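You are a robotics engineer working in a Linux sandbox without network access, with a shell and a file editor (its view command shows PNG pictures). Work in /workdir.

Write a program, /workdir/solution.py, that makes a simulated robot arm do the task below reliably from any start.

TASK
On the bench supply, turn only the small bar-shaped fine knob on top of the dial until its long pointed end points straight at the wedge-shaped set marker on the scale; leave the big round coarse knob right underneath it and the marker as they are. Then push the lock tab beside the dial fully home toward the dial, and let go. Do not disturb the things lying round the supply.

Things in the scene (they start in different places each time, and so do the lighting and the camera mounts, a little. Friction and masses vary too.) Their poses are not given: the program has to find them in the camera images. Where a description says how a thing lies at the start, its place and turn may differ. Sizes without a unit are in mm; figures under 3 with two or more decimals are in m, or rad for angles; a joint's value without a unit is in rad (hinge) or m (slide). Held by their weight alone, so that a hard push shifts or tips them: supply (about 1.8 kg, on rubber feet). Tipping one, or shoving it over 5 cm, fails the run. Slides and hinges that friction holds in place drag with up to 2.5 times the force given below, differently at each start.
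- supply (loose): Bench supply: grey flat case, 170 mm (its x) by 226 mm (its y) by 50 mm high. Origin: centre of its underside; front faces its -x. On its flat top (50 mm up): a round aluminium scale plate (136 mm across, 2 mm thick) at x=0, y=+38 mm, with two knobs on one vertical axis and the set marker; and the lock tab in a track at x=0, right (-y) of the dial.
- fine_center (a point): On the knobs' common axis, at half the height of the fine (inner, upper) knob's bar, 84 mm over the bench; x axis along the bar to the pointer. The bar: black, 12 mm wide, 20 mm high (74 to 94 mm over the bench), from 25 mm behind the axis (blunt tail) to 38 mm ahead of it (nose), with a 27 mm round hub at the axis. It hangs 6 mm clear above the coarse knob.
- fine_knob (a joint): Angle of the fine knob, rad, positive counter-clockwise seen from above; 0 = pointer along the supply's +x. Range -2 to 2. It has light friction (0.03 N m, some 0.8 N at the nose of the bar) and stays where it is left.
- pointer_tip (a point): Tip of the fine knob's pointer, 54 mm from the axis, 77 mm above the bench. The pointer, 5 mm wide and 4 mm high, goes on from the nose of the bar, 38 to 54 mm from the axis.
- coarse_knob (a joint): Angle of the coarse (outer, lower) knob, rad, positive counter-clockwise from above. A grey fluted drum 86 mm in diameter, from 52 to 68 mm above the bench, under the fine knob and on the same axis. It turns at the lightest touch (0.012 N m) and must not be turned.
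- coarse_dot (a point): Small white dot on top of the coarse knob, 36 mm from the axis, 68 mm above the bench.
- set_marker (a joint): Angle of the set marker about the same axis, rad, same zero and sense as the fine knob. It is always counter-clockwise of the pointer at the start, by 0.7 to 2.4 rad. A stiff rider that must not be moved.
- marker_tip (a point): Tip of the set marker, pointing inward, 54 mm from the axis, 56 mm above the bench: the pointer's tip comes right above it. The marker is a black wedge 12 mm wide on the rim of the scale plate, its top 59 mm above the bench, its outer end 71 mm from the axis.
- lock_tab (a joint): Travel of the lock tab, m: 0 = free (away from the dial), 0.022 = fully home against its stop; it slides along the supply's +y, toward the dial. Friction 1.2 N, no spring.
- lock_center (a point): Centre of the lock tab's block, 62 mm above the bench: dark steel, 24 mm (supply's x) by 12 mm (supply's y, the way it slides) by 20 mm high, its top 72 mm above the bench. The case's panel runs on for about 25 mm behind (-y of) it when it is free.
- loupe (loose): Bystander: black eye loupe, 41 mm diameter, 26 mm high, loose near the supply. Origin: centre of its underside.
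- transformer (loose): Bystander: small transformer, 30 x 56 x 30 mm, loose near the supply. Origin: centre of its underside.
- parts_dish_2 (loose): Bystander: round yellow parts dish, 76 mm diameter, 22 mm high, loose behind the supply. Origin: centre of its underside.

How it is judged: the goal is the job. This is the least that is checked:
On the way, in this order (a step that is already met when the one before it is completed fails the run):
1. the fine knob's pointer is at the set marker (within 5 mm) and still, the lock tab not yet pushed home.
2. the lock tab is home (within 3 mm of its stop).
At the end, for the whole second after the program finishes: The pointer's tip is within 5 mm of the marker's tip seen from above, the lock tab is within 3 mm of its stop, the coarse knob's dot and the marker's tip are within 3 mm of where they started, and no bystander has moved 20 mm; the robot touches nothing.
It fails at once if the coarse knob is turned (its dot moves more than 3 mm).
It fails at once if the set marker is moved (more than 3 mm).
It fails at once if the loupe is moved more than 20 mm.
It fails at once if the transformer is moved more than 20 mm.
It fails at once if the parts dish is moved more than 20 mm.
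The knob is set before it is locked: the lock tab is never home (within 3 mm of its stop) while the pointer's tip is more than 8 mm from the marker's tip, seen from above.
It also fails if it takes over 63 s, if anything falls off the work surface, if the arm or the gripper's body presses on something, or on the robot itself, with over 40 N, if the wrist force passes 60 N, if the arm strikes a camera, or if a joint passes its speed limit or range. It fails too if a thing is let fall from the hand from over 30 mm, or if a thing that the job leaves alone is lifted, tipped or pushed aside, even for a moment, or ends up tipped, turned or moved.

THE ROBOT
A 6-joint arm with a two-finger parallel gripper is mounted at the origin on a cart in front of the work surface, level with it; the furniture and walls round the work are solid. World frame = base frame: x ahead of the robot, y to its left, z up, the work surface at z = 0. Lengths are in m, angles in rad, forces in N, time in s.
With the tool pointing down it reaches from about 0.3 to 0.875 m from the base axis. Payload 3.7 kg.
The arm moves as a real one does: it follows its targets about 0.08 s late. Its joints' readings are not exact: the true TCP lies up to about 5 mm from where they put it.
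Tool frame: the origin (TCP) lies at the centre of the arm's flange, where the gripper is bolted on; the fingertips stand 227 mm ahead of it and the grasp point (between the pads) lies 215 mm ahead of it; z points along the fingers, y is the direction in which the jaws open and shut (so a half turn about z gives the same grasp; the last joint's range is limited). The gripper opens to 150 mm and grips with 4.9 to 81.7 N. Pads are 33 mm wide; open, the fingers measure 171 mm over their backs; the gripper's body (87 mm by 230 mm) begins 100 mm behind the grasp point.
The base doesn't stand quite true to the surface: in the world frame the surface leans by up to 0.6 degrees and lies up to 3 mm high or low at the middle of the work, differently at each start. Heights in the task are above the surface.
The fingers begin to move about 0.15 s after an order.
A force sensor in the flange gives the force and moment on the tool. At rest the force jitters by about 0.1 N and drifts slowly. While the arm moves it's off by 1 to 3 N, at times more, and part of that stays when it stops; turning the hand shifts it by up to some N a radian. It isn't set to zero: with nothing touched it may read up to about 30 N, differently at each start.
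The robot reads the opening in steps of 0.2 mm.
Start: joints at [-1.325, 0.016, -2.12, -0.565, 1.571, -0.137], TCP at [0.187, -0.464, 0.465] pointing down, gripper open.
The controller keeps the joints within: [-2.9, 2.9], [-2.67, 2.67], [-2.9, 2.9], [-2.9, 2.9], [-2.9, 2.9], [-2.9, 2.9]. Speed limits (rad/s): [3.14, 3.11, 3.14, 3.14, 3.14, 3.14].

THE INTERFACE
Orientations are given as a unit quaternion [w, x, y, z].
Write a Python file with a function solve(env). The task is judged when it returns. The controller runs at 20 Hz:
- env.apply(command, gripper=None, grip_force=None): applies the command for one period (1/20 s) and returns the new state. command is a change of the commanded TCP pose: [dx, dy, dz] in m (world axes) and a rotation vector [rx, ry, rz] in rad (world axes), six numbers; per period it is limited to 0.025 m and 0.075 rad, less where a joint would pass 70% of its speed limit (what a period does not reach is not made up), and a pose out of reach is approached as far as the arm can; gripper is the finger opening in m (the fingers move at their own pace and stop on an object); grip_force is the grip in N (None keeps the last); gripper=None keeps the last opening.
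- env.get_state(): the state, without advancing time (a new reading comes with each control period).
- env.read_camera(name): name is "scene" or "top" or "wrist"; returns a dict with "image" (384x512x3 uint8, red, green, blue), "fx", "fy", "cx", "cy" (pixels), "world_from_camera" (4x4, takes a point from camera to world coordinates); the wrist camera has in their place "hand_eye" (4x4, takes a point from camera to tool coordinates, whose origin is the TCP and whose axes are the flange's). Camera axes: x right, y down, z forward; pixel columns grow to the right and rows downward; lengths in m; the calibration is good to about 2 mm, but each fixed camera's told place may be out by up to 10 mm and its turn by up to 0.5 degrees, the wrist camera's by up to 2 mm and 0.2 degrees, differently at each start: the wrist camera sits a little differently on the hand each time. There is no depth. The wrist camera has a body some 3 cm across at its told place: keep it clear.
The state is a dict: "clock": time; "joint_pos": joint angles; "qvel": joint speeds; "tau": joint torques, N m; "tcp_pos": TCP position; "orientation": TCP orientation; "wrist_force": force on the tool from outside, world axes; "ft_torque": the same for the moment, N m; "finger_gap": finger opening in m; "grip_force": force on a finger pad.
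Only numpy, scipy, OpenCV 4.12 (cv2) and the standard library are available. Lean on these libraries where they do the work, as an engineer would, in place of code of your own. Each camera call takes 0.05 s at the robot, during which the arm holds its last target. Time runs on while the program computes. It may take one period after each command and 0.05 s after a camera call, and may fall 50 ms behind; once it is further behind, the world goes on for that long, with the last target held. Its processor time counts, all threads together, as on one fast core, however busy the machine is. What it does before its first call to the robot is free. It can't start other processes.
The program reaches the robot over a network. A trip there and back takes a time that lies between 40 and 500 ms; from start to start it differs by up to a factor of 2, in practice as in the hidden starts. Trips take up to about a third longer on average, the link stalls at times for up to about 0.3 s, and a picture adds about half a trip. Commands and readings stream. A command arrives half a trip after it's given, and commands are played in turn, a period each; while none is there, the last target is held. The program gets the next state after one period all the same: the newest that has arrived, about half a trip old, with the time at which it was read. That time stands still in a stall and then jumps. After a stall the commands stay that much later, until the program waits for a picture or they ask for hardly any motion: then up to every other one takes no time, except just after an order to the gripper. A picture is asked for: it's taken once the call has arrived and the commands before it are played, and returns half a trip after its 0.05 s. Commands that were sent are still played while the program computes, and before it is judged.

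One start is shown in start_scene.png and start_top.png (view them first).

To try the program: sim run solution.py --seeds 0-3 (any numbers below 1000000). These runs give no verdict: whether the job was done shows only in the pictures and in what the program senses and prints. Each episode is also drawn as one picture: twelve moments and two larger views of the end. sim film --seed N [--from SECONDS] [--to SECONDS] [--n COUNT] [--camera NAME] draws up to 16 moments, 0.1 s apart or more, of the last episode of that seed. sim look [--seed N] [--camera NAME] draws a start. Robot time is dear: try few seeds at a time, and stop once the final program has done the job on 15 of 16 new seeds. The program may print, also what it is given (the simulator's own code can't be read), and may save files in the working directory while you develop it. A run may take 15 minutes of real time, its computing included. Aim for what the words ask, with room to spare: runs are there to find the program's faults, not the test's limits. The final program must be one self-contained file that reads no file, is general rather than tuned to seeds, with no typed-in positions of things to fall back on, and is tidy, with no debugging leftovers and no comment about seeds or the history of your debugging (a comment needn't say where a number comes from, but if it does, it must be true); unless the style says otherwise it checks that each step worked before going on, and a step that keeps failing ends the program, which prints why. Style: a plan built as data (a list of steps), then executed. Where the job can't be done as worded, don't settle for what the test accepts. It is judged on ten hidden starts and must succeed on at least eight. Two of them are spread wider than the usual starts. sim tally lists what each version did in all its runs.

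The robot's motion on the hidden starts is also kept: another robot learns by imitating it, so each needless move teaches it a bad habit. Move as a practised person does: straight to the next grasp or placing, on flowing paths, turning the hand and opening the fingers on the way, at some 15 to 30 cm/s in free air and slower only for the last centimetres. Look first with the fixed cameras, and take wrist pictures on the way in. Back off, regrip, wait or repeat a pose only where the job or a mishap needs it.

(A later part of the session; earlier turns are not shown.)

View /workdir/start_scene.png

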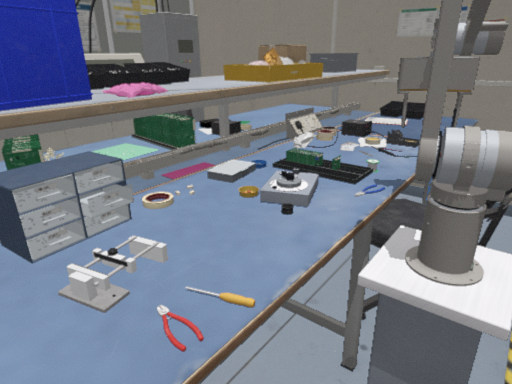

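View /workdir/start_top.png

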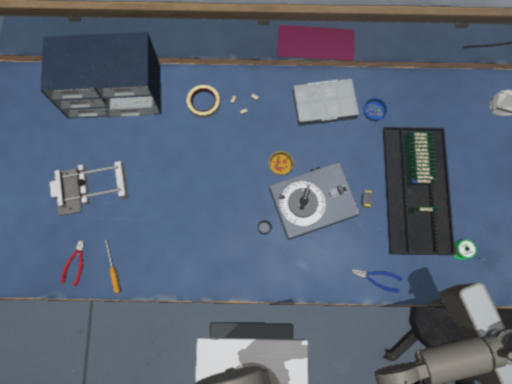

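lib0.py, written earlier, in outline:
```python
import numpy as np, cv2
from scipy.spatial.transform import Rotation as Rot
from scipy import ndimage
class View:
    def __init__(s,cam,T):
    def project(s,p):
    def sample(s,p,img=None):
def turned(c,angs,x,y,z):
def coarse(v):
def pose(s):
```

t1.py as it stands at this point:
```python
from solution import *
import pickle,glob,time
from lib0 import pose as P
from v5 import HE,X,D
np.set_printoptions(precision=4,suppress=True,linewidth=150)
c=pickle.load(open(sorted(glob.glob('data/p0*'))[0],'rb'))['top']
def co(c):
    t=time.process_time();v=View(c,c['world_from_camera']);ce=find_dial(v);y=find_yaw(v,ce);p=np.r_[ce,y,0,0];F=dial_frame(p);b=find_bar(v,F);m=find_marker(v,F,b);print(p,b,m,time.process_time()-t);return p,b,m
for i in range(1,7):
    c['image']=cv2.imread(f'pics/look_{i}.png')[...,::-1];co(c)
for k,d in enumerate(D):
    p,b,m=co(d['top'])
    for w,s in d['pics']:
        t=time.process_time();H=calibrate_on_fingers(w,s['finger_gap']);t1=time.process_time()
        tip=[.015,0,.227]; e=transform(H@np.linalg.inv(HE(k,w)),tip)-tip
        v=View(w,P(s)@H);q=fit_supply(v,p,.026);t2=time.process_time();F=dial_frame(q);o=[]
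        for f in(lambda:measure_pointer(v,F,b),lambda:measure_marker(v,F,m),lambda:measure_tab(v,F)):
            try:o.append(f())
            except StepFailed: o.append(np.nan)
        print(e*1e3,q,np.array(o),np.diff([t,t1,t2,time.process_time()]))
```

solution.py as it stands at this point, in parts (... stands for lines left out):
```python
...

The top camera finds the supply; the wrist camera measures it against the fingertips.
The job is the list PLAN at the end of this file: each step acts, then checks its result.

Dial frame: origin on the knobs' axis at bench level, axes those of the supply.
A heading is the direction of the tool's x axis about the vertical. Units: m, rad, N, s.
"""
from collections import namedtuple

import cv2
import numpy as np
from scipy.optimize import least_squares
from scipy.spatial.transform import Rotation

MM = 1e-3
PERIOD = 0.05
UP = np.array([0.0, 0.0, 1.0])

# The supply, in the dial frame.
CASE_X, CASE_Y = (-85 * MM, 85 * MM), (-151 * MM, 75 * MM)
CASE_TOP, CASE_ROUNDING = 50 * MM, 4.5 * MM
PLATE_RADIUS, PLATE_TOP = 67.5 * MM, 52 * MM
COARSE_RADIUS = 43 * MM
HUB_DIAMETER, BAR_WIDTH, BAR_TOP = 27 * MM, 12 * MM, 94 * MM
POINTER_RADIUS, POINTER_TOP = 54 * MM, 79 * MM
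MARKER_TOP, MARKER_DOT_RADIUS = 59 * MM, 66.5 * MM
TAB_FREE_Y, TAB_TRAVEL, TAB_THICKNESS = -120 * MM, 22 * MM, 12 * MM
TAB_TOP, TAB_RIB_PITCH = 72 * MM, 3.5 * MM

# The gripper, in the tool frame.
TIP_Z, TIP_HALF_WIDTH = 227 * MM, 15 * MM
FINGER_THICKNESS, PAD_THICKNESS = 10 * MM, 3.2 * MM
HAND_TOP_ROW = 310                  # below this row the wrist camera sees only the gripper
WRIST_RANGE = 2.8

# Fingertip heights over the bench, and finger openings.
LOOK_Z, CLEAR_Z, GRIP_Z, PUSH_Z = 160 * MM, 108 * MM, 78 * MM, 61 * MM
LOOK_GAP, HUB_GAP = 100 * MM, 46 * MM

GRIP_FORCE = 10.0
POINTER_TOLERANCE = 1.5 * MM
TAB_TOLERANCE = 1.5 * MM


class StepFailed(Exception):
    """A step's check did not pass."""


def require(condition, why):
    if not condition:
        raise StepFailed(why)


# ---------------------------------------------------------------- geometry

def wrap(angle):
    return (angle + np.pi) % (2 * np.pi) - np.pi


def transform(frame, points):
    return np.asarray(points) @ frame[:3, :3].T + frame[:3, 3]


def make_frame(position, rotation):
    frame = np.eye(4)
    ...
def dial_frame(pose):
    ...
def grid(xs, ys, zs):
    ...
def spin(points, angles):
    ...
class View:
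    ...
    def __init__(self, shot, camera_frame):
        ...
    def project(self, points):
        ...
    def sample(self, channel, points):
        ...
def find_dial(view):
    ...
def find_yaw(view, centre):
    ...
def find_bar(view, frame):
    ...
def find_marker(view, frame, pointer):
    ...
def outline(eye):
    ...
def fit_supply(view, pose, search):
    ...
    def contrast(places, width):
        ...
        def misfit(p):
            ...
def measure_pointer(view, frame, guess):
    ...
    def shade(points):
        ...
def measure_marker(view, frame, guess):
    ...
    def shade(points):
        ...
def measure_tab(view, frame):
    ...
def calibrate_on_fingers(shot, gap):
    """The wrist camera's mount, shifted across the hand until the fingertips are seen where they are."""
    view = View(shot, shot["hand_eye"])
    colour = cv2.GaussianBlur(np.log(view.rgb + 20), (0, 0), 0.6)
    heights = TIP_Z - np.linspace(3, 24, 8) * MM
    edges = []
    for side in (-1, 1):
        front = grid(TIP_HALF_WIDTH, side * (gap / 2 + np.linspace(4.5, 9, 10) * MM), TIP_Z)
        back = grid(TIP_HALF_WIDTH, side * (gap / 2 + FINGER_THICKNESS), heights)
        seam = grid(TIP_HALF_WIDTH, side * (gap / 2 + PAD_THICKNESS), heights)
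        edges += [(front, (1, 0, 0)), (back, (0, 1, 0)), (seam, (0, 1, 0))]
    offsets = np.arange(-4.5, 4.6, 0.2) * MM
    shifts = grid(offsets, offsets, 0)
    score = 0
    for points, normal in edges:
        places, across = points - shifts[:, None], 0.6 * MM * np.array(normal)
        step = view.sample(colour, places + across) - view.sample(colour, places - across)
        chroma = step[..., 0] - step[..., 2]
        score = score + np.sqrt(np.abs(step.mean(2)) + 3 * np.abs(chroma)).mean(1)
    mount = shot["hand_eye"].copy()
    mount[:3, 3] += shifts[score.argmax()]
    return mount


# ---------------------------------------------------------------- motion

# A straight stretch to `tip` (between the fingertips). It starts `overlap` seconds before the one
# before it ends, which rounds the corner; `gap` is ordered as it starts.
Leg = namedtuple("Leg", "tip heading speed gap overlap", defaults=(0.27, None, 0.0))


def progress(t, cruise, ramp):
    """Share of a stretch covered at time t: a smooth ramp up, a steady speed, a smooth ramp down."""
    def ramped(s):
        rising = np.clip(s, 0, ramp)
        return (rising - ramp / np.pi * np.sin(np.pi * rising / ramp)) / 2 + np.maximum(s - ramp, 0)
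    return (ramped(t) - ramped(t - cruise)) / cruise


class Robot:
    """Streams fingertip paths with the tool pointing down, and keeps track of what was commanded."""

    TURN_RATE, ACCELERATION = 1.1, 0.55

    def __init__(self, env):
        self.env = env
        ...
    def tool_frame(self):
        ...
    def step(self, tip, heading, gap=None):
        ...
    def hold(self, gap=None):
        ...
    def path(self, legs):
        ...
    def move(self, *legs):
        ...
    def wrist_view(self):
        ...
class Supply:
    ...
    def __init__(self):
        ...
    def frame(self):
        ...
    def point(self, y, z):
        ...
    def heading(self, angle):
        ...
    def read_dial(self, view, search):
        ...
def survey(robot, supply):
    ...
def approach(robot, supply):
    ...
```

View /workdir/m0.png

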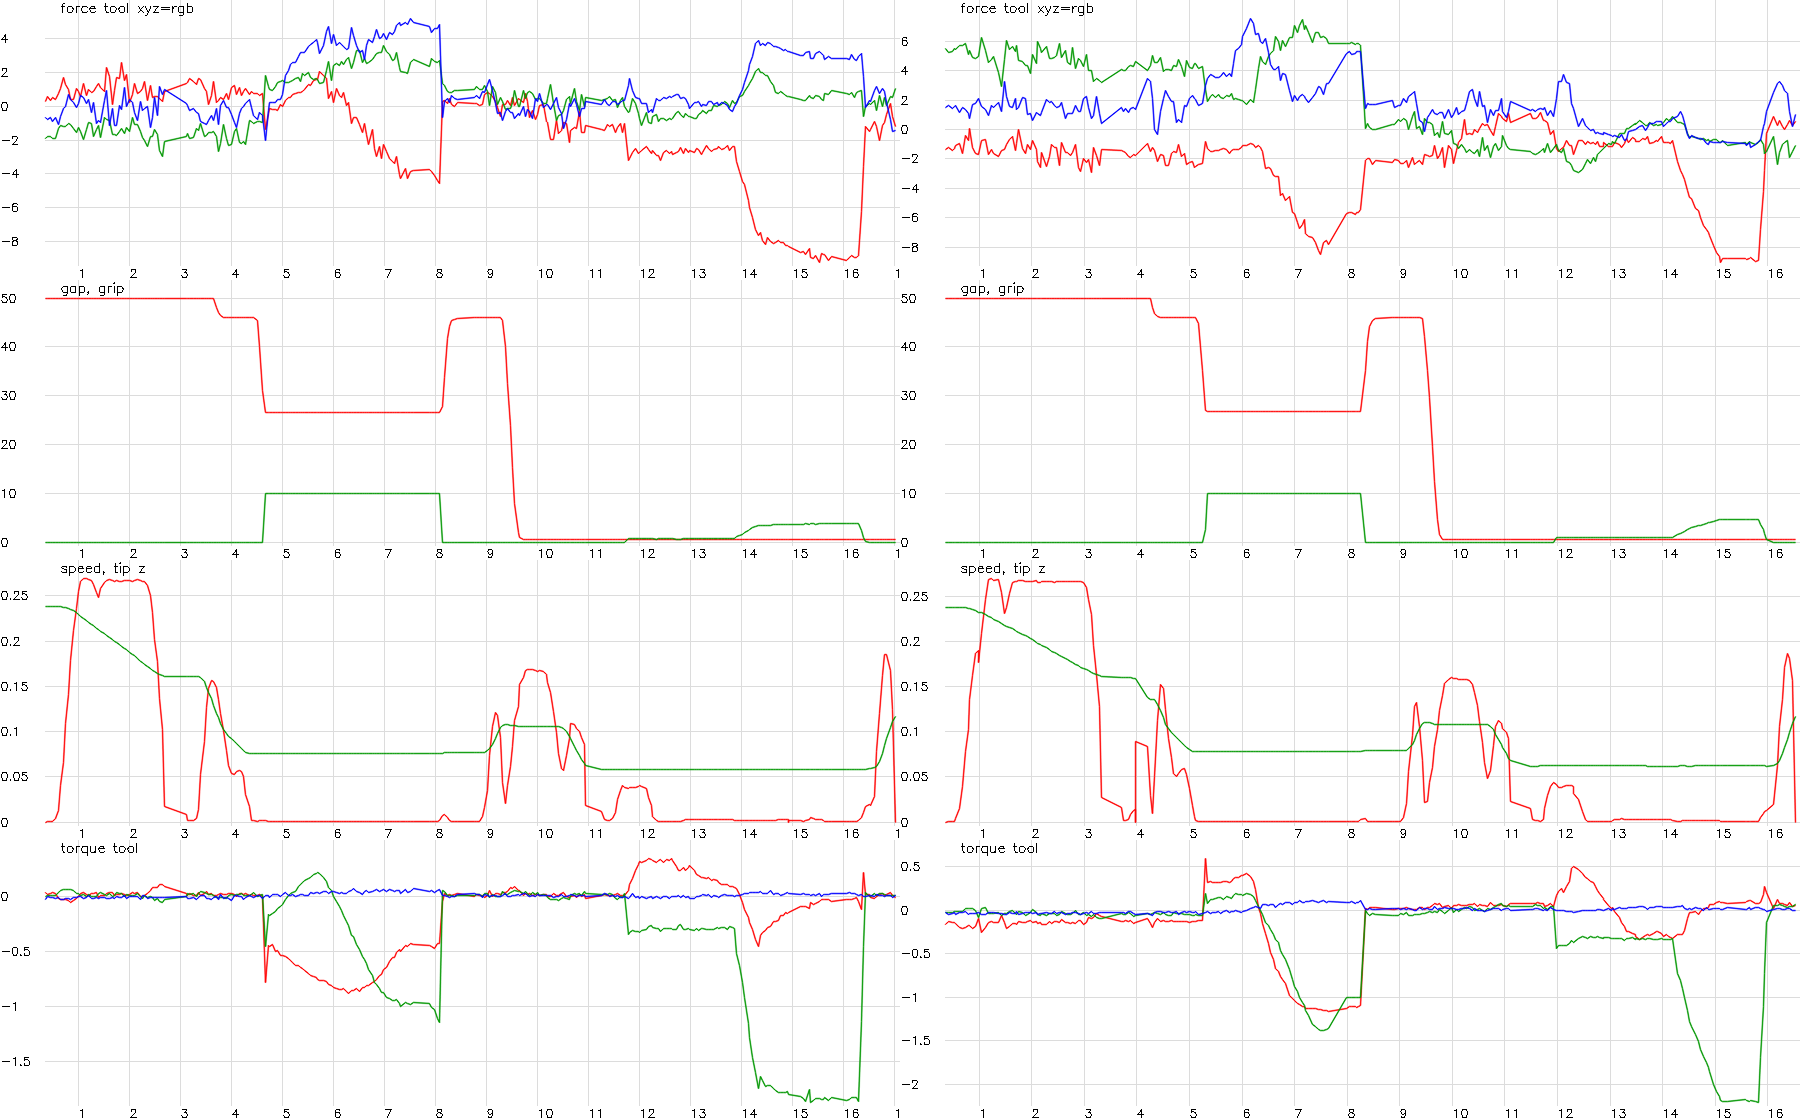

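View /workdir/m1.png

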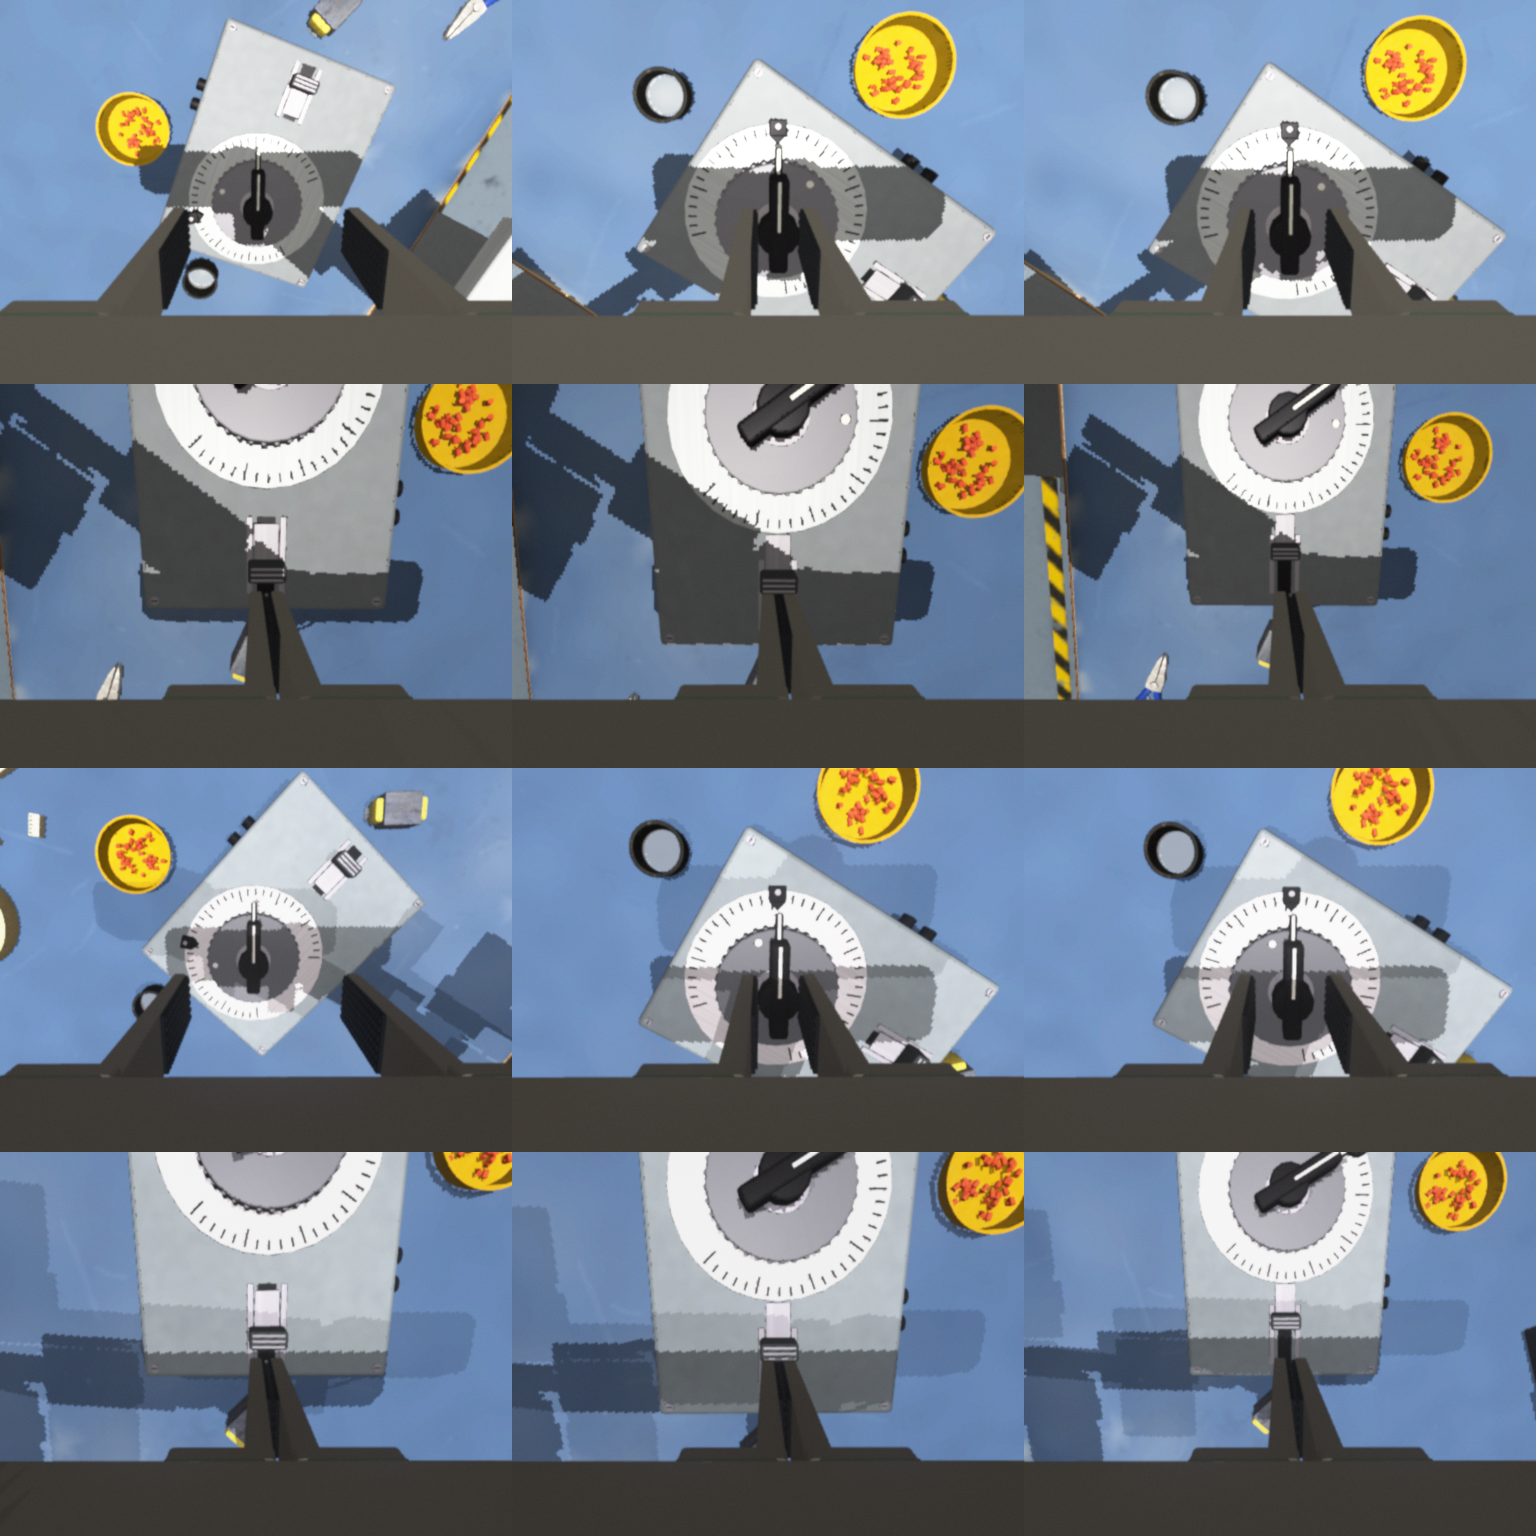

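```bash
cd /workdir; cat > t2.py <<'E'
from solution import *
import pickle,glob
from lib0 import pose as P
np.set_printoptions(precision=2,suppress=True,linewidth=170)
for f in sorted(glob.glob('data/p2*')):
    d=pickle.load(open(f,'rb'));L=d['log'];s0=d['pics'][0][2];p0=s0['tcp_pos']-TIP_Z*UP
    tip=lambda s:transform(P(s),(0,0,TIP_Z))
    n,w,s,i=d['pics'][1]
    print('around pic1')
    for st in [x[0] for x in L[i-2:i]]+[s]+[x[0] for x in L[i:i+6]]: print(st['clock'],(tip(st)-p0-L[i-1][1][:3])*1e3,st['qvel']*1e3)
    print('track')
    for j in range(i+18,d['pics'][3][3],4):
        st,c,g=L[j];R=P(st)[:3,:3];print(st['clock'],(tip(st)-p0-c[:3])*1e3,(st['tcp_pos']-s0['tcp_pos']-c[:3])*1e3,st['wrist_force'],st['ft_torque']/.215,st['finger_gap'])
    H=calibrate_on_fingers(w,s['finger_gap']);print((H-w['hand_eye'])[:3,3]*1e3)
    c=d['pics'][0][1];v=View(c,c['world_from_camera']);ce=find_dial(v);q=np.r_[ce,find_yaw(v,ce),0,0]
    for n,w,s,i in d['pics'][1:]:
        q=fit_supply(View(w,P(s)@H),q,.026);print(transform(dial_frame(q),(0,0,.052))*1e3,q[3:]*1e3)
E
python3 t2.py
```

```text
around pic1
2.6417 [-5.94 -5.71  1.8 ] [210.02 147.29  85.22 -60.25   0.08 198.29]
2.6917 [-3.43 -2.46  1.15] [131.44 101.6   63.34 -37.99   0.63 130.36]
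2.9833 [-0.22 -0.03  0.88] [-0.33  3.17  2.61  1.28 -0.2   0.35]
3.1083 [-0.07 -0.1   0.8 ] [-1.32  4.02  2.86  1.05 -0.16 -0.73]
3.1417 [-0.06 -0.13  0.75] [-1.04  4.03  0.48 -0.21  0.74 -1.99]
3.1833 [-0.04 -0.17  0.69] [-0.73  4.67  2.82 -1.33 -0.14 -0.7 ]
3.25 [-0.01 -0.2   0.62] [-0.52  5.21 -0.75 -4.86 -0.36  1.63]
3.3083 [ 0.25 -0.28  0.6 ] [ -0.6   22.49   0.49 -48.97   2.11   9.47]
3.3583 [ 0.95 -0.49  0.4 ] [   2.18   65.15  -36.67 -146.78   -1.74   20.11]
track
4.0 [-0.16 -1.04 12.78] [ 0.17 -1.13 12.78] [ 2.54 -0.01  0.47] [-0.04 -0.12  0.17] 0.04602
4.1917 [ 0.3 -0.8  6. ] [ 0.19 -0.77  6.  ] [2.25 0.37 0.14] [-0.05 -0.16  0.03] 0.04602
4.3833 [-0.42 -0.22 -0.16] [ 0.02 -0.34 -0.16] [ 1.17 -0.42  0.08] [-0.02 -0.08  0.03] 0.04602
4.6167 [-0.08 -0.19  0.21] [ 0.07 -0.23  0.21] [ 1.22 -0.29  0.54] [-0.06 -0.01  0.08] 0.030975
4.8083 [-0.25 -0.32  0.29] [-0.07 -0.22  0.29] [-0.93 -0.24 -0.21] [-0.22  2.17 -0.07] 0.026549999999999997
5.0 [-0.25 -0.3   0.29] [-0.07 -0.22  0.29] [-1.39 -0.68 -0.67] [-0.75  2.43 -0.06] 0.026549999999999997
5.2 [-0.25 -0.29  0.32] [-0.08 -0.21  0.32] [-1.08 -1.32 -2.57] [-1.35  2.45 -0.06] 0.026549999999999997
5.3917 [-0.25 -0.28  0.33] [-0.09 -0.21  0.33] [-1.35 -1.64 -3.19] [-1.85  2.51 -0.05] 0.026549999999999997
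5.6083 [-0.24 -0.26  0.34] [-0.09 -0.21  0.34] [-0.79 -2.06 -3.76] [-2.3   2.66 -0.11] 0.026549999999999997
5.8083 [-0.24 -0.26  0.35] [-0.09 -0.21  0.35] [-0.31 -2.29 -3.6 ] [-2.49  2.66 -0.2 ] 0.026549999999999997
6.0083 [-0.25 -0.27  0.34] [-0.1  -0.21  0.34] [-1.65 -1.76 -4.25] [-2.53  2.89 -0.17] 0.026549999999999997
6.1917 [-0.25 -0.27  0.34] [-0.1  -0.21  0.34] [-0.82 -2.47 -3.51] [-2.62  2.99 -0.1 ] 0.026549999999999997
6.3917 [-0.25 -0.28  0.34] [-0.1  -0.22  0.34] [-1.66 -2.06 -4.19] [-2.92  3.22 -0.3 ] 0.026549999999999997
6.6 [-0.26 -0.29  0.34] [-0.1  -0.22  0.34] [-1.59 -2.58 -2.77] [-3.24  3.39 -0.21] 0.026549999999999997
6.8083 [-0.26 -0.3   0.34] [-0.1  -0.22  0.34] [-2.41 -3.05 -4.11] [-3.72  3.52 -0.24] 0.026549999999999997
6.9917 [-0.26 -0.31  0.34] [-0.1  -0.22  0.34] [-1.4  -4.03 -4.31] [-3.93  3.25 -0.28] 0.026549999999999997
7.1917 [-0.26 -0.33  0.35] [-0.1  -0.23  0.35] [-1.86 -3.94 -4.41] [-4.25  2.82 -0.2 ] 0.026549999999999997
7.4083 [-0.25 -0.34  0.35] [-0.09 -0.23  0.35] [-1.75 -3.79 -4.98] [-4.33  2.35 -0.27] 0.026549999999999997
7.8917 [-0.25 -0.34  0.35] [-0.09 -0.23  0.35] [-1.34 -4.19 -4.69] [-4.5   2.13 -0.2 ] 0.026549999999999997
8.0833 [-0.23 -0.33  0.36] [-0.08 -0.23  0.36] [-1.78 -5.   -4.86] [-4.95  2.78 -0.27] 0.026549999999999997
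8.2833 [1.28 0.57 1.36] [ 0.55 -0.1   1.36] [ 0.85 -0.32 -0.25] [0.06 0.01 0.04] 0.04425
[ 1.1 -1.1  0. ]
[453.41 -54.74  49.26] [101.7   18.91  -1.46]
[453.13 -55.33  48.83] [102.83   1.1    5.03]
[453.13 -55.39  48.87] [102.09   2.15   5.79]
[453.33 -55.76  49.51] [102.83   9.92  -8.26]
[452.62 -52.68  49.36] [102.15  11.85  -7.85]
[451.86 -52.41  48.81] [101.05  17.82  -2.84]
around pic1
3.2833 [-7.8  -8.16  2.48] [175.22 195.54 232.71  46.19  -0.01 148.99]
3.325 [-4.97 -4.69  1.77] [128.8  149.94 176.95  38.19  -0.16 111.04]
3.6 [-0.4   0.08  0.43] [-1.35  0.52 -0.69  1.77  3.13  1.42]
3.7 [-0.33  0.08  0.5 ] [-1.79  0.5   3.6   1.12 -0.16  0.07]
3.75 [-0.21  0.07  0.57] [-1.    2.62  6.9   0.45  0.28  0.81]
3.7833 [-0.14  0.07  0.57] [-2.55  2.53  3.47  0.59 -0.96 -0.23]
3.8417 [-0.07  0.06  0.48] [ 1.41  5.67  3.43  1.29 -0.19  0.44]
3.8833 [-0.08  0.07  0.3 ] [ 3.24 10.7   1.79  1.87 -0.43 -1.56]
3.9333 [-0.18  0.07 -0.29] [  3.24  30.1   -1.5  -15.04  -2.62   1.36]
track
4.5917 [-0.06 -0.55 23.31] [ 0.17 -0.57 23.31] [-4.72  0.04 -2.21] [-0.07  0.64  0.1 ] 0.04602
4.8 [ 0.64 -0.29 12.51] [ 0.31 -0.28 12.51] [-4.59 -1.51 -0.69] [-0.15  0.59  0.23] 0.04602
5.0 [-0.13 -0.09  1.38] [-0.01 -0.09  1.38] [-4.75 -0.2  -2.09] [-0.14  0.66  0.06] 0.04602
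5.175 [-0.14 -0.04 -0.21] [-0.01 -0.05 -0.21] [-4.76 -0.07 -1.6 ] [-0.03  0.63  0.21] 0.044781
5.4 [-0.06  0.05 -0.16] [ 0.01  0.01 -0.16] [-2.73  0.16 -3.75] [ 0.28 -1.63  0.19] 0.026726999999999997
5.5917 [-0.06  0.05 -0.16] [ 0.01  0.01 -0.16] [-2.54  0.09 -3.62] [ 0.18 -1.6   0.17] 0.026726999999999997
5.7917 [-0.06  0.05 -0.16] [ 0.01  0.01 -0.16] [-2.84 -0.   -3.61] [ 0.22 -1.63  0.09] 0.026726999999999997
5.9833 [-0.07  0.05 -0.12] [-0.01  0.01 -0.12] [-2.29  0.07 -5.78] [ 0.22 -1.99  0.12] 0.026726999999999997
6.2083 [-0.08  0.03 -0.09] [-0.02  0.01 -0.09] [-2.11 -0.08 -7.17] [ 0.19 -1.67 -0.15] 0.026726999999999997
6.3917 [-0.15 -0.04 -0.11] [-0.05 -0.   -0.11] [-4.56 -1.59 -5.82] [-0.24  0.68 -0.29] 0.026726999999999997
6.6 [-0.32 -0.23 -0.14] [-0.15 -0.04 -0.14] [-5.88 -1.96 -4.05] [-1.12  2.69 -0.31] 0.026726999999999997
6.7667 [-0.44 -0.41 -0.16] [-0.22 -0.08 -0.16] [-6.81 -2.93 -3.8 ] [-1.93  3.95 -0.32] 0.026726999999999997
7.0 [-0.57 -0.71 -0.18] [-0.29 -0.14 -0.18] [-7.45 -5.19 -2.28] [-3.49  5.31 -0.39] 0.026726999999999997
7.1833 [-0.63 -0.95 -0.2 ] [-0.32 -0.19 -0.2 ] [-6.7  -6.21 -2.24] [-4.68  5.57 -0.4 ] 0.026726999999999997
7.3917 [-0.64 -1.24 -0.19] [-0.32 -0.25 -0.2 ] [-6.79 -7.53 -2.42] [-6.02  5.51 -0.49] 0.026726999999999997
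7.6 [-0.64 -1.43 -0.19] [-0.32 -0.29 -0.19] [-5.57 -8.01 -3.07] [-6.9   4.69 -0.42] 0.026726999999999997
8.0833 [-0.63 -1.44 -0.19] [-0.32 -0.29 -0.19] [-3.56 -7.37 -5.08] [-6.37  2.87 -0.44] 0.026726999999999997
8.2583 [-0.64 -1.44 -0.19] [-0.32 -0.29 -0.19] [-3.45 -7.15 -5.24] [-6.31  2.87 -0.5 ] 0.026726999999999997
8.4833 [-0.28 -0.07  0.18] [-0.19  0.01  0.18] [-2.27 -0.77 -1.71] [ 0.06  0.21 -0.03] 0.045312
[ 0.1 -1.3  0. ]
[590.1   42.99  52.68] [-231.01    7.14    9.57]
[589.89  41.72  52.5 ] [-230.17   -0.52   15.56]
[589.92  41.74  52.51] [-230.84   -0.32   14.91]
[590.1   41.45  52.86] [-230.07    0.68   12.23]
[589.95  41.38  52.7 ] [-231.11    5.24   11.44]
[588.8   41.59  52.17] [-230.27    4.64   13.69]
```

```bash
cd /workdir; python3 - <<'E'
s=open('solution.py').read()
a=s.index('# The gripper, in the tool frame.');b=s.index('class StepFailed')
s=s[:a]+'''# The gripper, in the tool frame.
TIP_Z, CONTACT_Z = 227 * MM, 220 * MM
FINGER_HALF_WIDTH, FINGER_THICKNESS = 15 * MM, 10 * MM
PAD_HALF_WIDTH, PAD_THICKNESS = 16.5 * MM, 3.2 * MM
HAND_TOP_ROW = 310                  # below this row the wrist camera sees only the gripper
WRIST_RANGE = 2.8                   # the part of the last joint's range that is used
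WRIST_OFFSET = 68 * MM              # sideways offset of the flange from the arm's plane

# Fingertip heights over the bench, and finger openings.
LOOK_Z, CLEAR_Z, GRIP_Z, PUSH_Z = 140 * MM, 116 * MM, 78 * MM, 62 * MM
LOOK_GAP, HUB_GAP = 120 * MM, 46 * MM

# Forces are kept low: the supply can slide on its feet at about 8 N.
GRIP_FORCE = 10.0
YIELD_RATE, YIELD_LIMIT = 0.4 * MM, 3 * MM      # per second and newton; in all
STOP_FORCE = 0.8                    # rise over the tab's sliding friction that tells of its stop
BLOCKED_SIDEWAYS, BLOCKED_DOWN = 5.5, 12.0

POINTER_TOLERANCE, TAB_TOLERANCE = 2 * MM, 1.5 * MM


'''+s[b:]
s=s.replace("HUB_DIAMETER, BAR_WIDTH, BAR_TOP = 27 * MM, 12 * MM, 94 * MM","HUB_DIAMETER, BAR_TOP = 27 * MM, 94 * MM").replace('TIP_HALF_WIDTH','FINGER_HALF_WIDTH')
a=s.index('    offsets = np.arange(-4.5, 4.6, 0.2)');b=s.index('# ---------------------------------------------------------------- motion')
s=s[:a]+'''
    def best_of(shifts):
        score = 0
        for points, normal in edges:
            places, across = points - shifts[:, None], 0.6 * MM * np.array(normal)
            step = view.sample(colour, places + across) - view.sample(colour, places - across)
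            score = score + np.sqrt(np.abs(step.mean(2)) + 3 * np.abs(step[..., 0] - step[..., 2])).mean(1)
        return shifts[score.argmax()]

    wide, narrow = np.arange(-4.5, 4.6, 0.5) * MM, np.arange(-0.6, 0.7, 0.15) * MM
    shift = best_of(grid(wide, wide, np.arange(-2, 3) * MM))
    mount = shot["hand_eye"].copy()
    mount[:3, 3] += best_of(shift + grid(narrow, narrow, np.arange(-2, 3) * 0.4 * MM))
    return mount


'''+s[b:]
s=s.replace("shifted across the hand until","shifted until")
a=s.index('class Robot:')
s=s[:a]+'''def wrist_span(tip):
    """Least and greatest heading that the last joint allows with the fingertips at `tip`."""
    arm = np.arctan2(tip[1], tip[0]) - np.arcsin(WRIST_OFFSET / np.hypot(tip[0], tip[1]))
    return arm - WRIST_RANGE, arm + WRIST_RANGE


class Robot:
    """Streams fingertip paths with the tool pointing down, and keeps track of what was commanded."""

    TURN_RATE, ACCELERATION = 1.1, 0.55

    def __init__(self, env):
        self.env = env
        self.state = env.get_state()
        self.fresh = True
        tool = self.tool_frame()
        self.tip = tool[:3, 3] - TIP_Z * UP
        self.heading = np.arctan2(tool[1, 0], tool[0, 0])
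        self.mount = None
        self.tare()

    def tool_frame(self):
        return make_frame(self.state["tcp_pos"], Rotation.from_quat(self.state["orientation"], scalar_first=True))

    def sensed_tip(self):
        return transform(self.tool_frame(), TIP_Z * UP)

    def raw_load(self):
        """Force at the fingertips in tool axes; sideways it comes from the moment, which is steadier."""
        to_tool = self.tool_frame()[:3, :3].T
        moment, force = to_tool @ self.state["ft_torque"], to_tool @ self.state["wrist_force"]
        return np.array([moment[1] / CONTACT_Z, -moment[0] / CONTACT_Z, force[2]])

    def tare(self):
        self.zero = self.raw_load()

    def load(self):
        """Force on the fingertips since the last tare, in world axes."""
        return self.tool_frame()[:3, :3] @ (self.raw_load() - self.zero)

    def step(self, tip, heading, gap=None):
        """Command one period; `fresh` tells whether a new reading came with it."""
        command = np.append(tip - self.tip, (heading - self.heading) * UP)
        state = self.env.apply(command, gripper=gap, grip_force=None if gap is None else GRIP_FORCE)
        self.fresh = state["clock"] > self.state["clock"]
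        self.state, self.tip, self.heading = state, tip, heading

    def hold(self, gap=None):
        self.step(self.tip, self.heading, gap)

    def wait_for(self, condition, timeout):
        for _ in range(round(timeout / PERIOD)):
            if condition(self.state):
                return True
            self.hold()
        return False

    def path(self, *legs):
        """One (tip, heading, gap order) per period along the legs."""
        start = previous = np.append(self.tip, self.heading)
        stretches, end = [], 0.0
        for leg in legs:
            change = np.append(leg.tip, leg.heading) - previous
            length, turn = np.linalg.norm(change[:3]), abs(change[3])
            ramp = np.clip(np.sqrt(max(length, 0.12 * turn) / self.ACCELERATION), 0.2, 0.55)
            cruise = max(length / leg.speed, turn / self.TURN_RATE, ramp)
            begin = max(end - leg.overlap, 0.0)
            stretches.append((begin, cruise, ramp, change, leg.gap))
            previous, end = previous + change, max(end, begin + cruise + ramp)
        times = np.arange(1, np.ceil(end / PERIOD) + 1) * PERIOD
        poses = start + sum(np.outer(progress(times - begin, cruise, ramp), change)
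                            for begin, cruise, ramp, change, _ in stretches)
        orders = {int(begin / PERIOD): gap for begin, *_, gap in stretches if gap is not None}
        return [(pose[:3], pose[3], orders.get(i)) for i, pose in enumerate(poses)]

    def move(self, *legs):
        for target in self.path(*legs):
            self.step(*target)

    def check_clear(self):
        force = self.load()
        require(np.hypot(force[0], force[1]) < BLOCKED_SIDEWAYS and force[2] < BLOCKED_DOWN,
                f"the fingers are blocked (force {np.round(force, 1)} N)")

    def wrist_view(self):
        """A wrist picture at rest. The first one also calibrates the camera's mount."""
        self.hold()
        shot = self.env.read_camera("wrist")
        self.state = self.env.get_state()
        if self.mount is None:
            self.mount = calibrate_on_fingers(shot, self.state["finger_gap"])
        return View(shot, self.tool_frame() @ self.mount)


# ---------------------------------------------------------------- the job

class Supply:
    """What is known of the supply: its pose, and the pointer's and the marker's angles on it."""

    def __init__(self):
        self.pose = self.pointer = self.marker = None

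    @property
    def frame(self):
        return dial_frame(self.pose)

    def point(self, y, z):
        """World position of a point on the line through the dial and the lock tab."""
        return transform(self.frame, (0, y, z))

    def grip_heading(self):
        """Heading along the bar: towards the pointer if the wrist can make the whole turn that way."""
        low, high = wrist_span(self.pose)
        start, turn = self.pose[3] + self.pointer, self.marker - self.pointer
        fitting = [h for h in start + np.pi * np.array([0, 1, -1]) if low < h < high and low < h + turn < high]
        require(fitting, "the turn is beyond the wrist's range")
        return fitting[0]

    def read_dial(self, view, search):
        self.pose = fit_supply(view, self.pose, search)
        self.pointer = measure_pointer(view, self.frame, self.pointer)
        self.marker = measure_marker(view, self.frame, self.marker)


def survey(robot, supply):
    shot = robot.env.read_camera("top")
    view = View(shot, shot["world_from_camera"])
    centre = find_dial(view)
    supply.pose = np.append(centre, (find_yaw(view, centre), 0, 0))
    supply.pointer = find_bar(view, supply.frame)
    supply.marker = find_marker(view, supply.frame, supply.pointer)


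def approach(robot, supply):
    robot.move(Leg(supply.point(0, LOOK_Z), supply.grip_heading(), gap=LOOK_GAP))
    supply.read_dial(robot.wrist_view(), 28 * MM)


def grip_knob(robot, supply):
    """Come down astride the bar and pinch its hub, well above the coarse knob."""
    heading = supply.grip_heading()
    legs = [Leg(supply.point(0, GRIP_Z), heading, speed=0.06, overlap=0.3)]
    if robot.tip[2] > supply.point(0, CLEAR_Z)[2]:
        legs.insert(0, Leg(supply.point(0, BAR_TOP + 8 * MM), heading, speed=0.15, gap=HUB_GAP))
    robot.tare()
    for target in robot.path(*legs):
        robot.step(*target)
        robot.check_clear()
    robot.hold(gap=0.0)
    robot.tare()
    gripped = robot.wait_for(lambda state: state["grip_force"] > 0.7 * GRIP_FORCE, timeout=2.0)
    gap = robot.state["finger_gap"]
    require(gripped and abs(gap - HUB_DIAMETER) < 4 * MM, f"the hub is not in the fingers (gap {gap / MM:.1f} mm)")


def turn_knob(robot, supply):
    """Turn about the knob's axis, yielding to any side load so that the supply stays put, and let go."""
    give = np.zeros(3)
    for tip, heading, _ in robot.path(Leg(robot.tip, robot.heading + supply.marker - supply.pointer)):
        if robot.fresh:
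            give = np.clip(give + YIELD_RATE * PERIOD * robot.load(), -YIELD_LIMIT, YIELD_LIMIT)
        robot.step(tip + give, heading)
    supply.pointer = supply.marker
    robot.hold()
    robot.hold()
    robot.hold(gap=HUB_GAP)
    opened = robot.wait_for(lambda state: state["finger_gap"] > HUB_DIAMETER + 3 * MM, timeout=2.0)
    require(opened, "the fingers did not open")


def check_pointer(robot, supply):
    supply.read_dial(robot.wrist_view(), 4 * MM)
    miss = abs(supply.marker - supply.pointer) * POINTER_RADIUS
    require(miss < POINTER_TOLERANCE, f"the pointer is {miss / MM:.1f} mm from the marker")


def push_tab(robot, supply):
    """Go over to behind the tab and push it with the shut fingers' edges until its stop is felt."""
    along = supply.frame[:3, 1]
    square = supply.pose[3] + np.pi / 2
    heading = np.clip(square, *wrist_span(supply.point(TAB_FREE_Y, 0)))
    lead = PAD_HALF_WIDTH * abs(np.cos(square - heading)) + FINGER_THICKNESS * abs(np.sin(square - heading))

    def behind(travel, z=PUSH_Z):
        """Where the fingertips are when they touch the tab at that travel."""
        return supply.point(TAB_FREE_Y + travel - TAB_THICKNESS / 2 - lead, z)

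    lifted = np.append(robot.tip[:2], max(robot.tip[2], supply.point(0, CLEAR_Z)[2]))
    sliding = []
    robot.tare()
    for target in robot.path(Leg(lifted, robot.heading, speed=0.15),
                             Leg(behind(-9 * MM, CLEAR_Z - 6 * MM), heading, gap=0.0, overlap=0.3),
                             Leg(behind(-9 * MM), heading, speed=0.12, overlap=0.45),
                             Leg(behind(TAB_TRAVEL - 1.2 * MM), heading, speed=0.04, overlap=0.2),
                             Leg(behind(TAB_TRAVEL + 3.5 * MM), heading, speed=0.002, overlap=0.2)):
        robot.step(*target)
        while not robot.fresh and (robot.tip - behind(TAB_TRAVEL - 2 * MM)) @ along > 0 > robot.tip[2] - behind(0, TAB_TOP)[2]:
            robot.hold()
        offset = robot.sensed_tip() - behind(0)
        travel, resistance = offset @ along, -robot.load() @ along
        at_tab = offset[2] < TAB_TOP - PUSH_Z
        if at_tab and travel > TAB_TRAVEL - 3 * MM and sliding:
            if resistance > np.median(sliding) + STOP_FORCE:
                return
        elif at_tab and travel > 5 * MM:
            sliding.append(resistance)
        robot.check_clear()
    raise StepFailed("the tab's stop was not felt")


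def withdraw(robot, supply):
    back = robot.tip - 5 * MM * supply.frame[:3, 1]
    robot.move(Leg(back, robot.heading),
               Leg(np.append(back[:2], supply.point(0, LOOK_Z)[2]), robot.heading, speed=0.2, overlap=0.3))


def check_tab(robot, supply):
    view = robot.wrist_view()
    supply.pose = fit_supply(view, supply.pose, 4 * MM)
    short = TAB_TRAVEL - measure_tab(view, supply.frame)
    require(short < TAB_TOLERANCE, f"the lock tab is {short / MM:.1f} mm short of its stop")


# When a step fails, the job resumes at `resume_at`; a step that fails TRIES times ends it.
Step = namedtuple("Step", "name act resume_at")
TRIES = 3
PLAN = [
    Step("find the supply", survey, resume_at=survey),
    Step("come over the dial and measure it", approach, resume_at=approach),
    Step("grip the fine knob", grip_knob, resume_at=approach),
    Step("turn it to the marker and let go", turn_knob, resume_at=grip_knob),
    Step("check the pointer", check_pointer, resume_at=grip_knob),
    Step("push the lock tab home", push_tab, resume_at=withdraw),
    Step("withdraw", withdraw, resume_at=withdraw),
    Step("check the lock tab", check_tab, resume_at=push_tab),
]


def solve(env):
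    robot, supply = Robot(env), Supply()
    failures = Counter()
    index = 0
    while index < len(PLAN):
        step = PLAN[index]
        try:
            step.act(robot, supply)
            index += 1
        except StepFailed as why:
            failures[step] += 1
            if failures[step] == TRIES:
                print(f"Giving up: could not {step.name}: {why}.")
                return
            print(f"Could not {step.name}: {why}.")
            index = [other.act for other in PLAN].index(step.resume_at)
    print("Done: the pointer is at the marker and the lock tab is home.")
'''
s=s.replace("import namedtuple","import Counter, namedtuple")
s=s.replace('''def wrap(angle):
    return (angle + np.pi) % (2 * np.pi) - np.pi


''','')
s=s.replace('''        while not robot.fresh and (robot.tip - behind(TAB_TRAVEL - 2 * MM)) @ along > 0 > robot.tip[2] - behind(0, TAB_TOP)[2]:
            robot.hold()
''','''        if np.linalg.norm(robot.tip - behind(TAB_TRAVEL)) < 3.5 * MM:
            robot.wait_for(lambda _: robot.fresh, timeout=1.0)      # never creep on without readings
''')
open('solution.py','w').write(s)
E
OMP_NUM_THREADS=1 OPENBLAS_NUM_THREADS=1 python3 t1.py | tail -14;  python3 t2.py | grep -A6 '^\[ [01].*\]$' | head -20
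cat > t3.py <<'E'
from solution import *
import pickle,glob
np.set_printoptions(precision=1,suppress=True,linewidth=170)
for f in sorted(glob.glob('data/p0*')):
    w=pickle.load(open(f,'rb'))['wrist'];print((calibrate_on_fingers(w,.1499)-w['hand_eye'])[:3,3]*1e3)
for f in sorted(glob.glob('data/p1*')):
    print([((calibrate_on_fingers(w,s['finger_gap'])-w['hand_eye'])[:3,3]*1e3) for w,s in pickle.load(open(f,'rb'))['pics']])
for f in sorted(glob.glob('data/p2*')):
    print([((calibrate_on_fingers(w,s['finger_gap'])-w['hand_eye'])[:3,3]*1e3) for n,w,s,i in pickle.load(open(f,'rb'))['pics'][1:]])
class E:
    t=0
    def get_state(s): s.t+=.05; return dict(clock=s.t,tcp_pos=np.array([.5,0,.305]),orientation=[0,1,0,0],ft_torque=np.zeros(3),wrist_force=np.zeros(3))
    def apply(s,c,gripper=None,grip_force=None): print((r.tip-[.5,0,0])*1e3,round(r.heading,2),round(np.linalg.norm(c[:3])*20,3),gripper);return s.get_state()
r=Robot(E());r.heading=.9;s=Supply();s.pose=np.array([.5,0,0,0,0,0.])
try: push_tab(r,s)
except StepFailed: withdraw(r,s)
E
python3 t3.py | awk 'NR<72 || NR>110'
```

```text
[0.51  0.248 0.    0.733 0.    0.   ] -1.0399999999999991 0.5800000000000018 0.10569572499999991
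[-0.2031 -0.0108  0.1046] [ 0.5123  0.2371 -0.0008  0.7405  0.0049  0.0236] [-1.05    0.589   0.0019] [0.0164 0.0295 0.0158]
[-0.2031  0.1392  0.1046] [ 0.5128  0.2369 -0.0008  0.7402  0.0062  0.0206] [-1.0494  0.586   0.0017] [0.0161 0.0263 0.0159]
[-0.2031 -0.0108 -0.0954] [ 0.5131  0.2356 -0.0003  0.7395 -0.0018  0.0181] [   nan 0.58   0.0013] [0.0143 0.0261 0.0156]
[-0.7031  0.1892  1.5046] [ 0.5121  0.2357 -0.0013  0.7395  0.004   0.0199] [-1.05    0.592   0.0021] [0.0154 0.024  0.0156]
[-0.8531  0.1892  1.5046] [ 0.5123  0.2355 -0.0011  0.7388  0.0046  0.0197] [-1.05    0.595   0.0018] [0.0138 0.0245 0.0157]
[-0.8531  0.3392  1.9046] [ 0.5144  0.2356 -0.0022  0.7401  0.0039  0.017 ] [-1.0539     nan  0.0014] [0.0156 0.025  0.0162]
[ 0.638   0.062   0.     -0.3316  0.      0.    ] -0.7599999999999989 0.9000000000000021 0.10859032199999996
[ 0.2656  0.2262 -0.7267] [ 0.6263  0.0666 -0.     -0.308   0.014   0.002 ] [-0.8189     nan  0.0003] [0.0156 0.0271 0.0156]
[ 0.4156  0.2262 -1.1267] [ 0.6263  0.0662  0.0001 -0.3087  0.0134  0.004 ] [-0.8183     nan  0.0003] [0.0164 0.0253 0.0156]
[-0.3844  0.5762  1.0733] [ 0.6263  0.065  -0.0019 -0.3085  0.0093  0.001 ] [-0.8294  0.858      nan] [0.014  0.0273 0.016 ]
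[ 0.2656  0.2262 -1.3267] [ 0.6262  0.0661  0.001  -0.3056  0.0093  0.0086] [-0.8294  0.867      nan] [0.0159 0.0244 0.0156]
[-0.8844  0.3762  2.4733] [ 0.6253  0.0663 -0.0027 -0.3044  0.0106  0.0089] [-0.8294  0.87    0.0003] [0.0141 0.0249 0.0157]
[-1.0344  0.5262  2.4733] [ 0.6266  0.0644 -0.004  -0.3081  0.0036  0.0006] [-0.8239     nan -0.    ] [0.016  0.028  0.0158]
[ 1.   -1.15  0.  ]
[453.42 -54.65  49.27] [101.78  19.22  -1.12]
[453.06 -55.37  48.87] [102.63   1.27   5.35]
[453.01 -55.4   48.86] [101.93   2.12   5.41]
[453.29 -55.86  49.55] [103.01  10.04  -7.98]
[452.58 -52.76  49.33] [102.05  10.87  -7.57]
[451.83 -52.52  48.85] [100.83  18.44  -2.68]
--
[ 0.   -1.35  0.4 ]
[590.09  43.12  52.28] [-231.33    6.25    8.97]
[589.8   41.72  52.07] [-230.07   -0.37   16.86]
[589.8   41.76  52.14] [-230.85    0.08   15.12]
[590.05  41.36  52.54] [-230.09    1.23   12.79]
[589.89  41.3   52.41] [-231.06    5.93   11.67]
[588.74  41.52  51.77] [-230.27    3.98   13.19]
[ 2.  -1.5  0.4]
[1.5 0.  0.4]
[array([1.5, 0.2, 0.6]), array([1.5, 0.3, 0.6]), array([1.5, 0.2, 0.4]), array([1. , 0.3, 2. ]), array([0.9, 0.3, 2. ]), array([0.9, 0.5, 2.4])]
[array([ 2.5, -1.5, -0.4]), array([ 2.6, -1.5, -0.8]), array([ 1.9, -1.1,  1.4]), array([ 2.5, -1.5, -1. ]), array([ 1.4, -1.4,  2.8]), array([ 1.2, -1.2,  2.8])]
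[array([ 1. , -1.1,  0. ]), array([ 1.1, -1.1, -0.8]), array([ 1. , -1.1, -0.4]), array([ 0.2, -1. ,  1.8]), array([-0.5, -1. ,  2. ]), array([ 0. , -1. ,  2.4])]
[array([ 0. , -1.4,  0.4]), array([ 0.3, -1.1, -2.4]), array([ 0.3, -1.1, -2.8]), array([-0.6, -1. ,  2.4]), array([ 0.9, -1.1,  2.8]), array([-0.6, -1. ,  2.4])]
[ 0.  0. 78.] 0.9 0.004 None
[ 0.   0.  78.2] 0.9 0.028 None
[ 0.   0.  79.6] 0.9 0.067 None
[ 0.   0.  82.9] 0.9 0.108 None
[ 0.   0.  88.3] 0.9 0.136 0.0
[ 0.  -0.  95.1] 0.9 0.143 None
[  0.   -0.3 102.3] 0.9 0.126 None
[  0.   -1.4 108.5] 0.91 0.098 None
[  0.   -3.7 112.8] 0.92 0.09 None
[  0.   -7.6 115. ] 0.93 0.115 None
[  0.  -13.4 115.4] 0.96 0.151 None
[  0.  -20.9 115.2] 0.99 0.186 None
[  0.  -30.2 114.8] 1.03 0.215 None
[  0.  -40.9 114.4] 1.08 0.236 None
[  0.  -52.7 113.9] 1.13 0.247 None
[  0.  -65.  113.4] 1.19 0.249 None
[  0.  -77.5 112.9] 1.24 0.249 None
[  0.  -89.9 112.4] 1.3 0.245 None
[   0.  -102.1  112. ] 1.35 0.231 None
[   0.  -113.6  111.4] 1.4 0.209 None
[   0.  -124.   110.3] 1.45 0.183 None
[   0.  -132.8  108. ] 1.49 0.16 None
[   0.  -139.9  104.2] 1.52 0.146 None
[   0.  -145.1   99.1] 1.54 0.138 None
[   0.  -148.6   93.1] 1.56 0.128 None
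[   0.  -150.5   87. ] 1.57 0.122 None
[   0.  -151.3   81. ] 1.57 0.119 None
[   0.  -151.5   75.1] 1.57 0.106 None
[   0.  -151.5   69.8] 1.57 0.081 None
[   0.  -151.4   65.7] 1.57 0.05 None
[   0.  -151.    63.3] 1.57 0.03 None
[   0.  -150.    62.2] 1.57 0.033 None
[   0.  -148.4   62. ] 1.57 0.039 None
[   0.  -146.4   62. ] 1.57 0.04 None
[   0.  -144.4   62. ] 1.57 0.04 None
[   0.  -142.4   62. ] 1.57 0.04 None
[   0.  -140.4   62. ] 1.57 0.04 None
[   0.  -138.4   62. ] 1.57 0.04 None
[   0.  -136.4   62. ] 1.57 0.04 None
[   0.  -134.4   62. ] 1.57 0.04 None
[   0.  -132.4   62. ] 1.57 0.04 None
[   0.  -130.4   62. ] 1.57 0.04 None
[   0.  -128.4   62. ] 1.57 0.04 None
[   0.  -126.4   62. ] 1.57 0.039 None
[   0.  -124.5   62. ] 1.57 0.031 None
[   0.  -122.9   62. ] 1.57 0.019 None
[   0. -122.   62.] 1.57 0.008 None
[   0.  -121.6   62. ] 1.57 0.002 None
[   0.  -121.5   62. ] 1.57 0.002 None
[   0.  -121.4   62. ] 1.57 0.002 None
[   0.  -121.3   62. ] 1.57 0.002 None
[   0.  -121.2   62. ] 1.57 0.002 None
[   0.  -121.1   62. ] 1.57 0.002 None
[   0. -121.   62.] 1.57 0.002 None
[   0.  -120.9   62. ] 1.57 0.002 None
[   0.  -120.8   62. ] 1.57 0.002 None
[   0.  -120.7   62. ] 1.57 0.002 None
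[   0.  -120.6   62. ] 1.57 0.002 None
[   0.  -120.5   62. ] 1.57 0.002 None
[   0.  -120.4   62. ] 1.57 0.002 None
[   0.  -120.3   62. ] 1.57 0.002 None
[   0.  -120.2   62. ] 1.57 0.002 None
[   0.  -120.1   62. ] 1.57 0.002 None
[   0. -120.   62.] 1.57 0.002 None
[   0.  -119.9   62. ] 1.57 0.002 None
[   0.  -122.    94.4] 1.57 0.2 None
[   0.  -122.   104.3] 1.57 0.195 None
[   0.  -122.   114.1] 1.57 0.175 None
[   0.  -122.   122.9] 1.57 0.143 None
[   0. -122.  130.] 1.57 0.103 None
[   0.  -122.   135.1] 1.57 0.062 None
[   0.  -122.   138.2] 1.57 0.028 None
[   0.  -122.   139.7] 1.57 0.007 None
[   0. -122.  140.] 1.57 0.0 None
```

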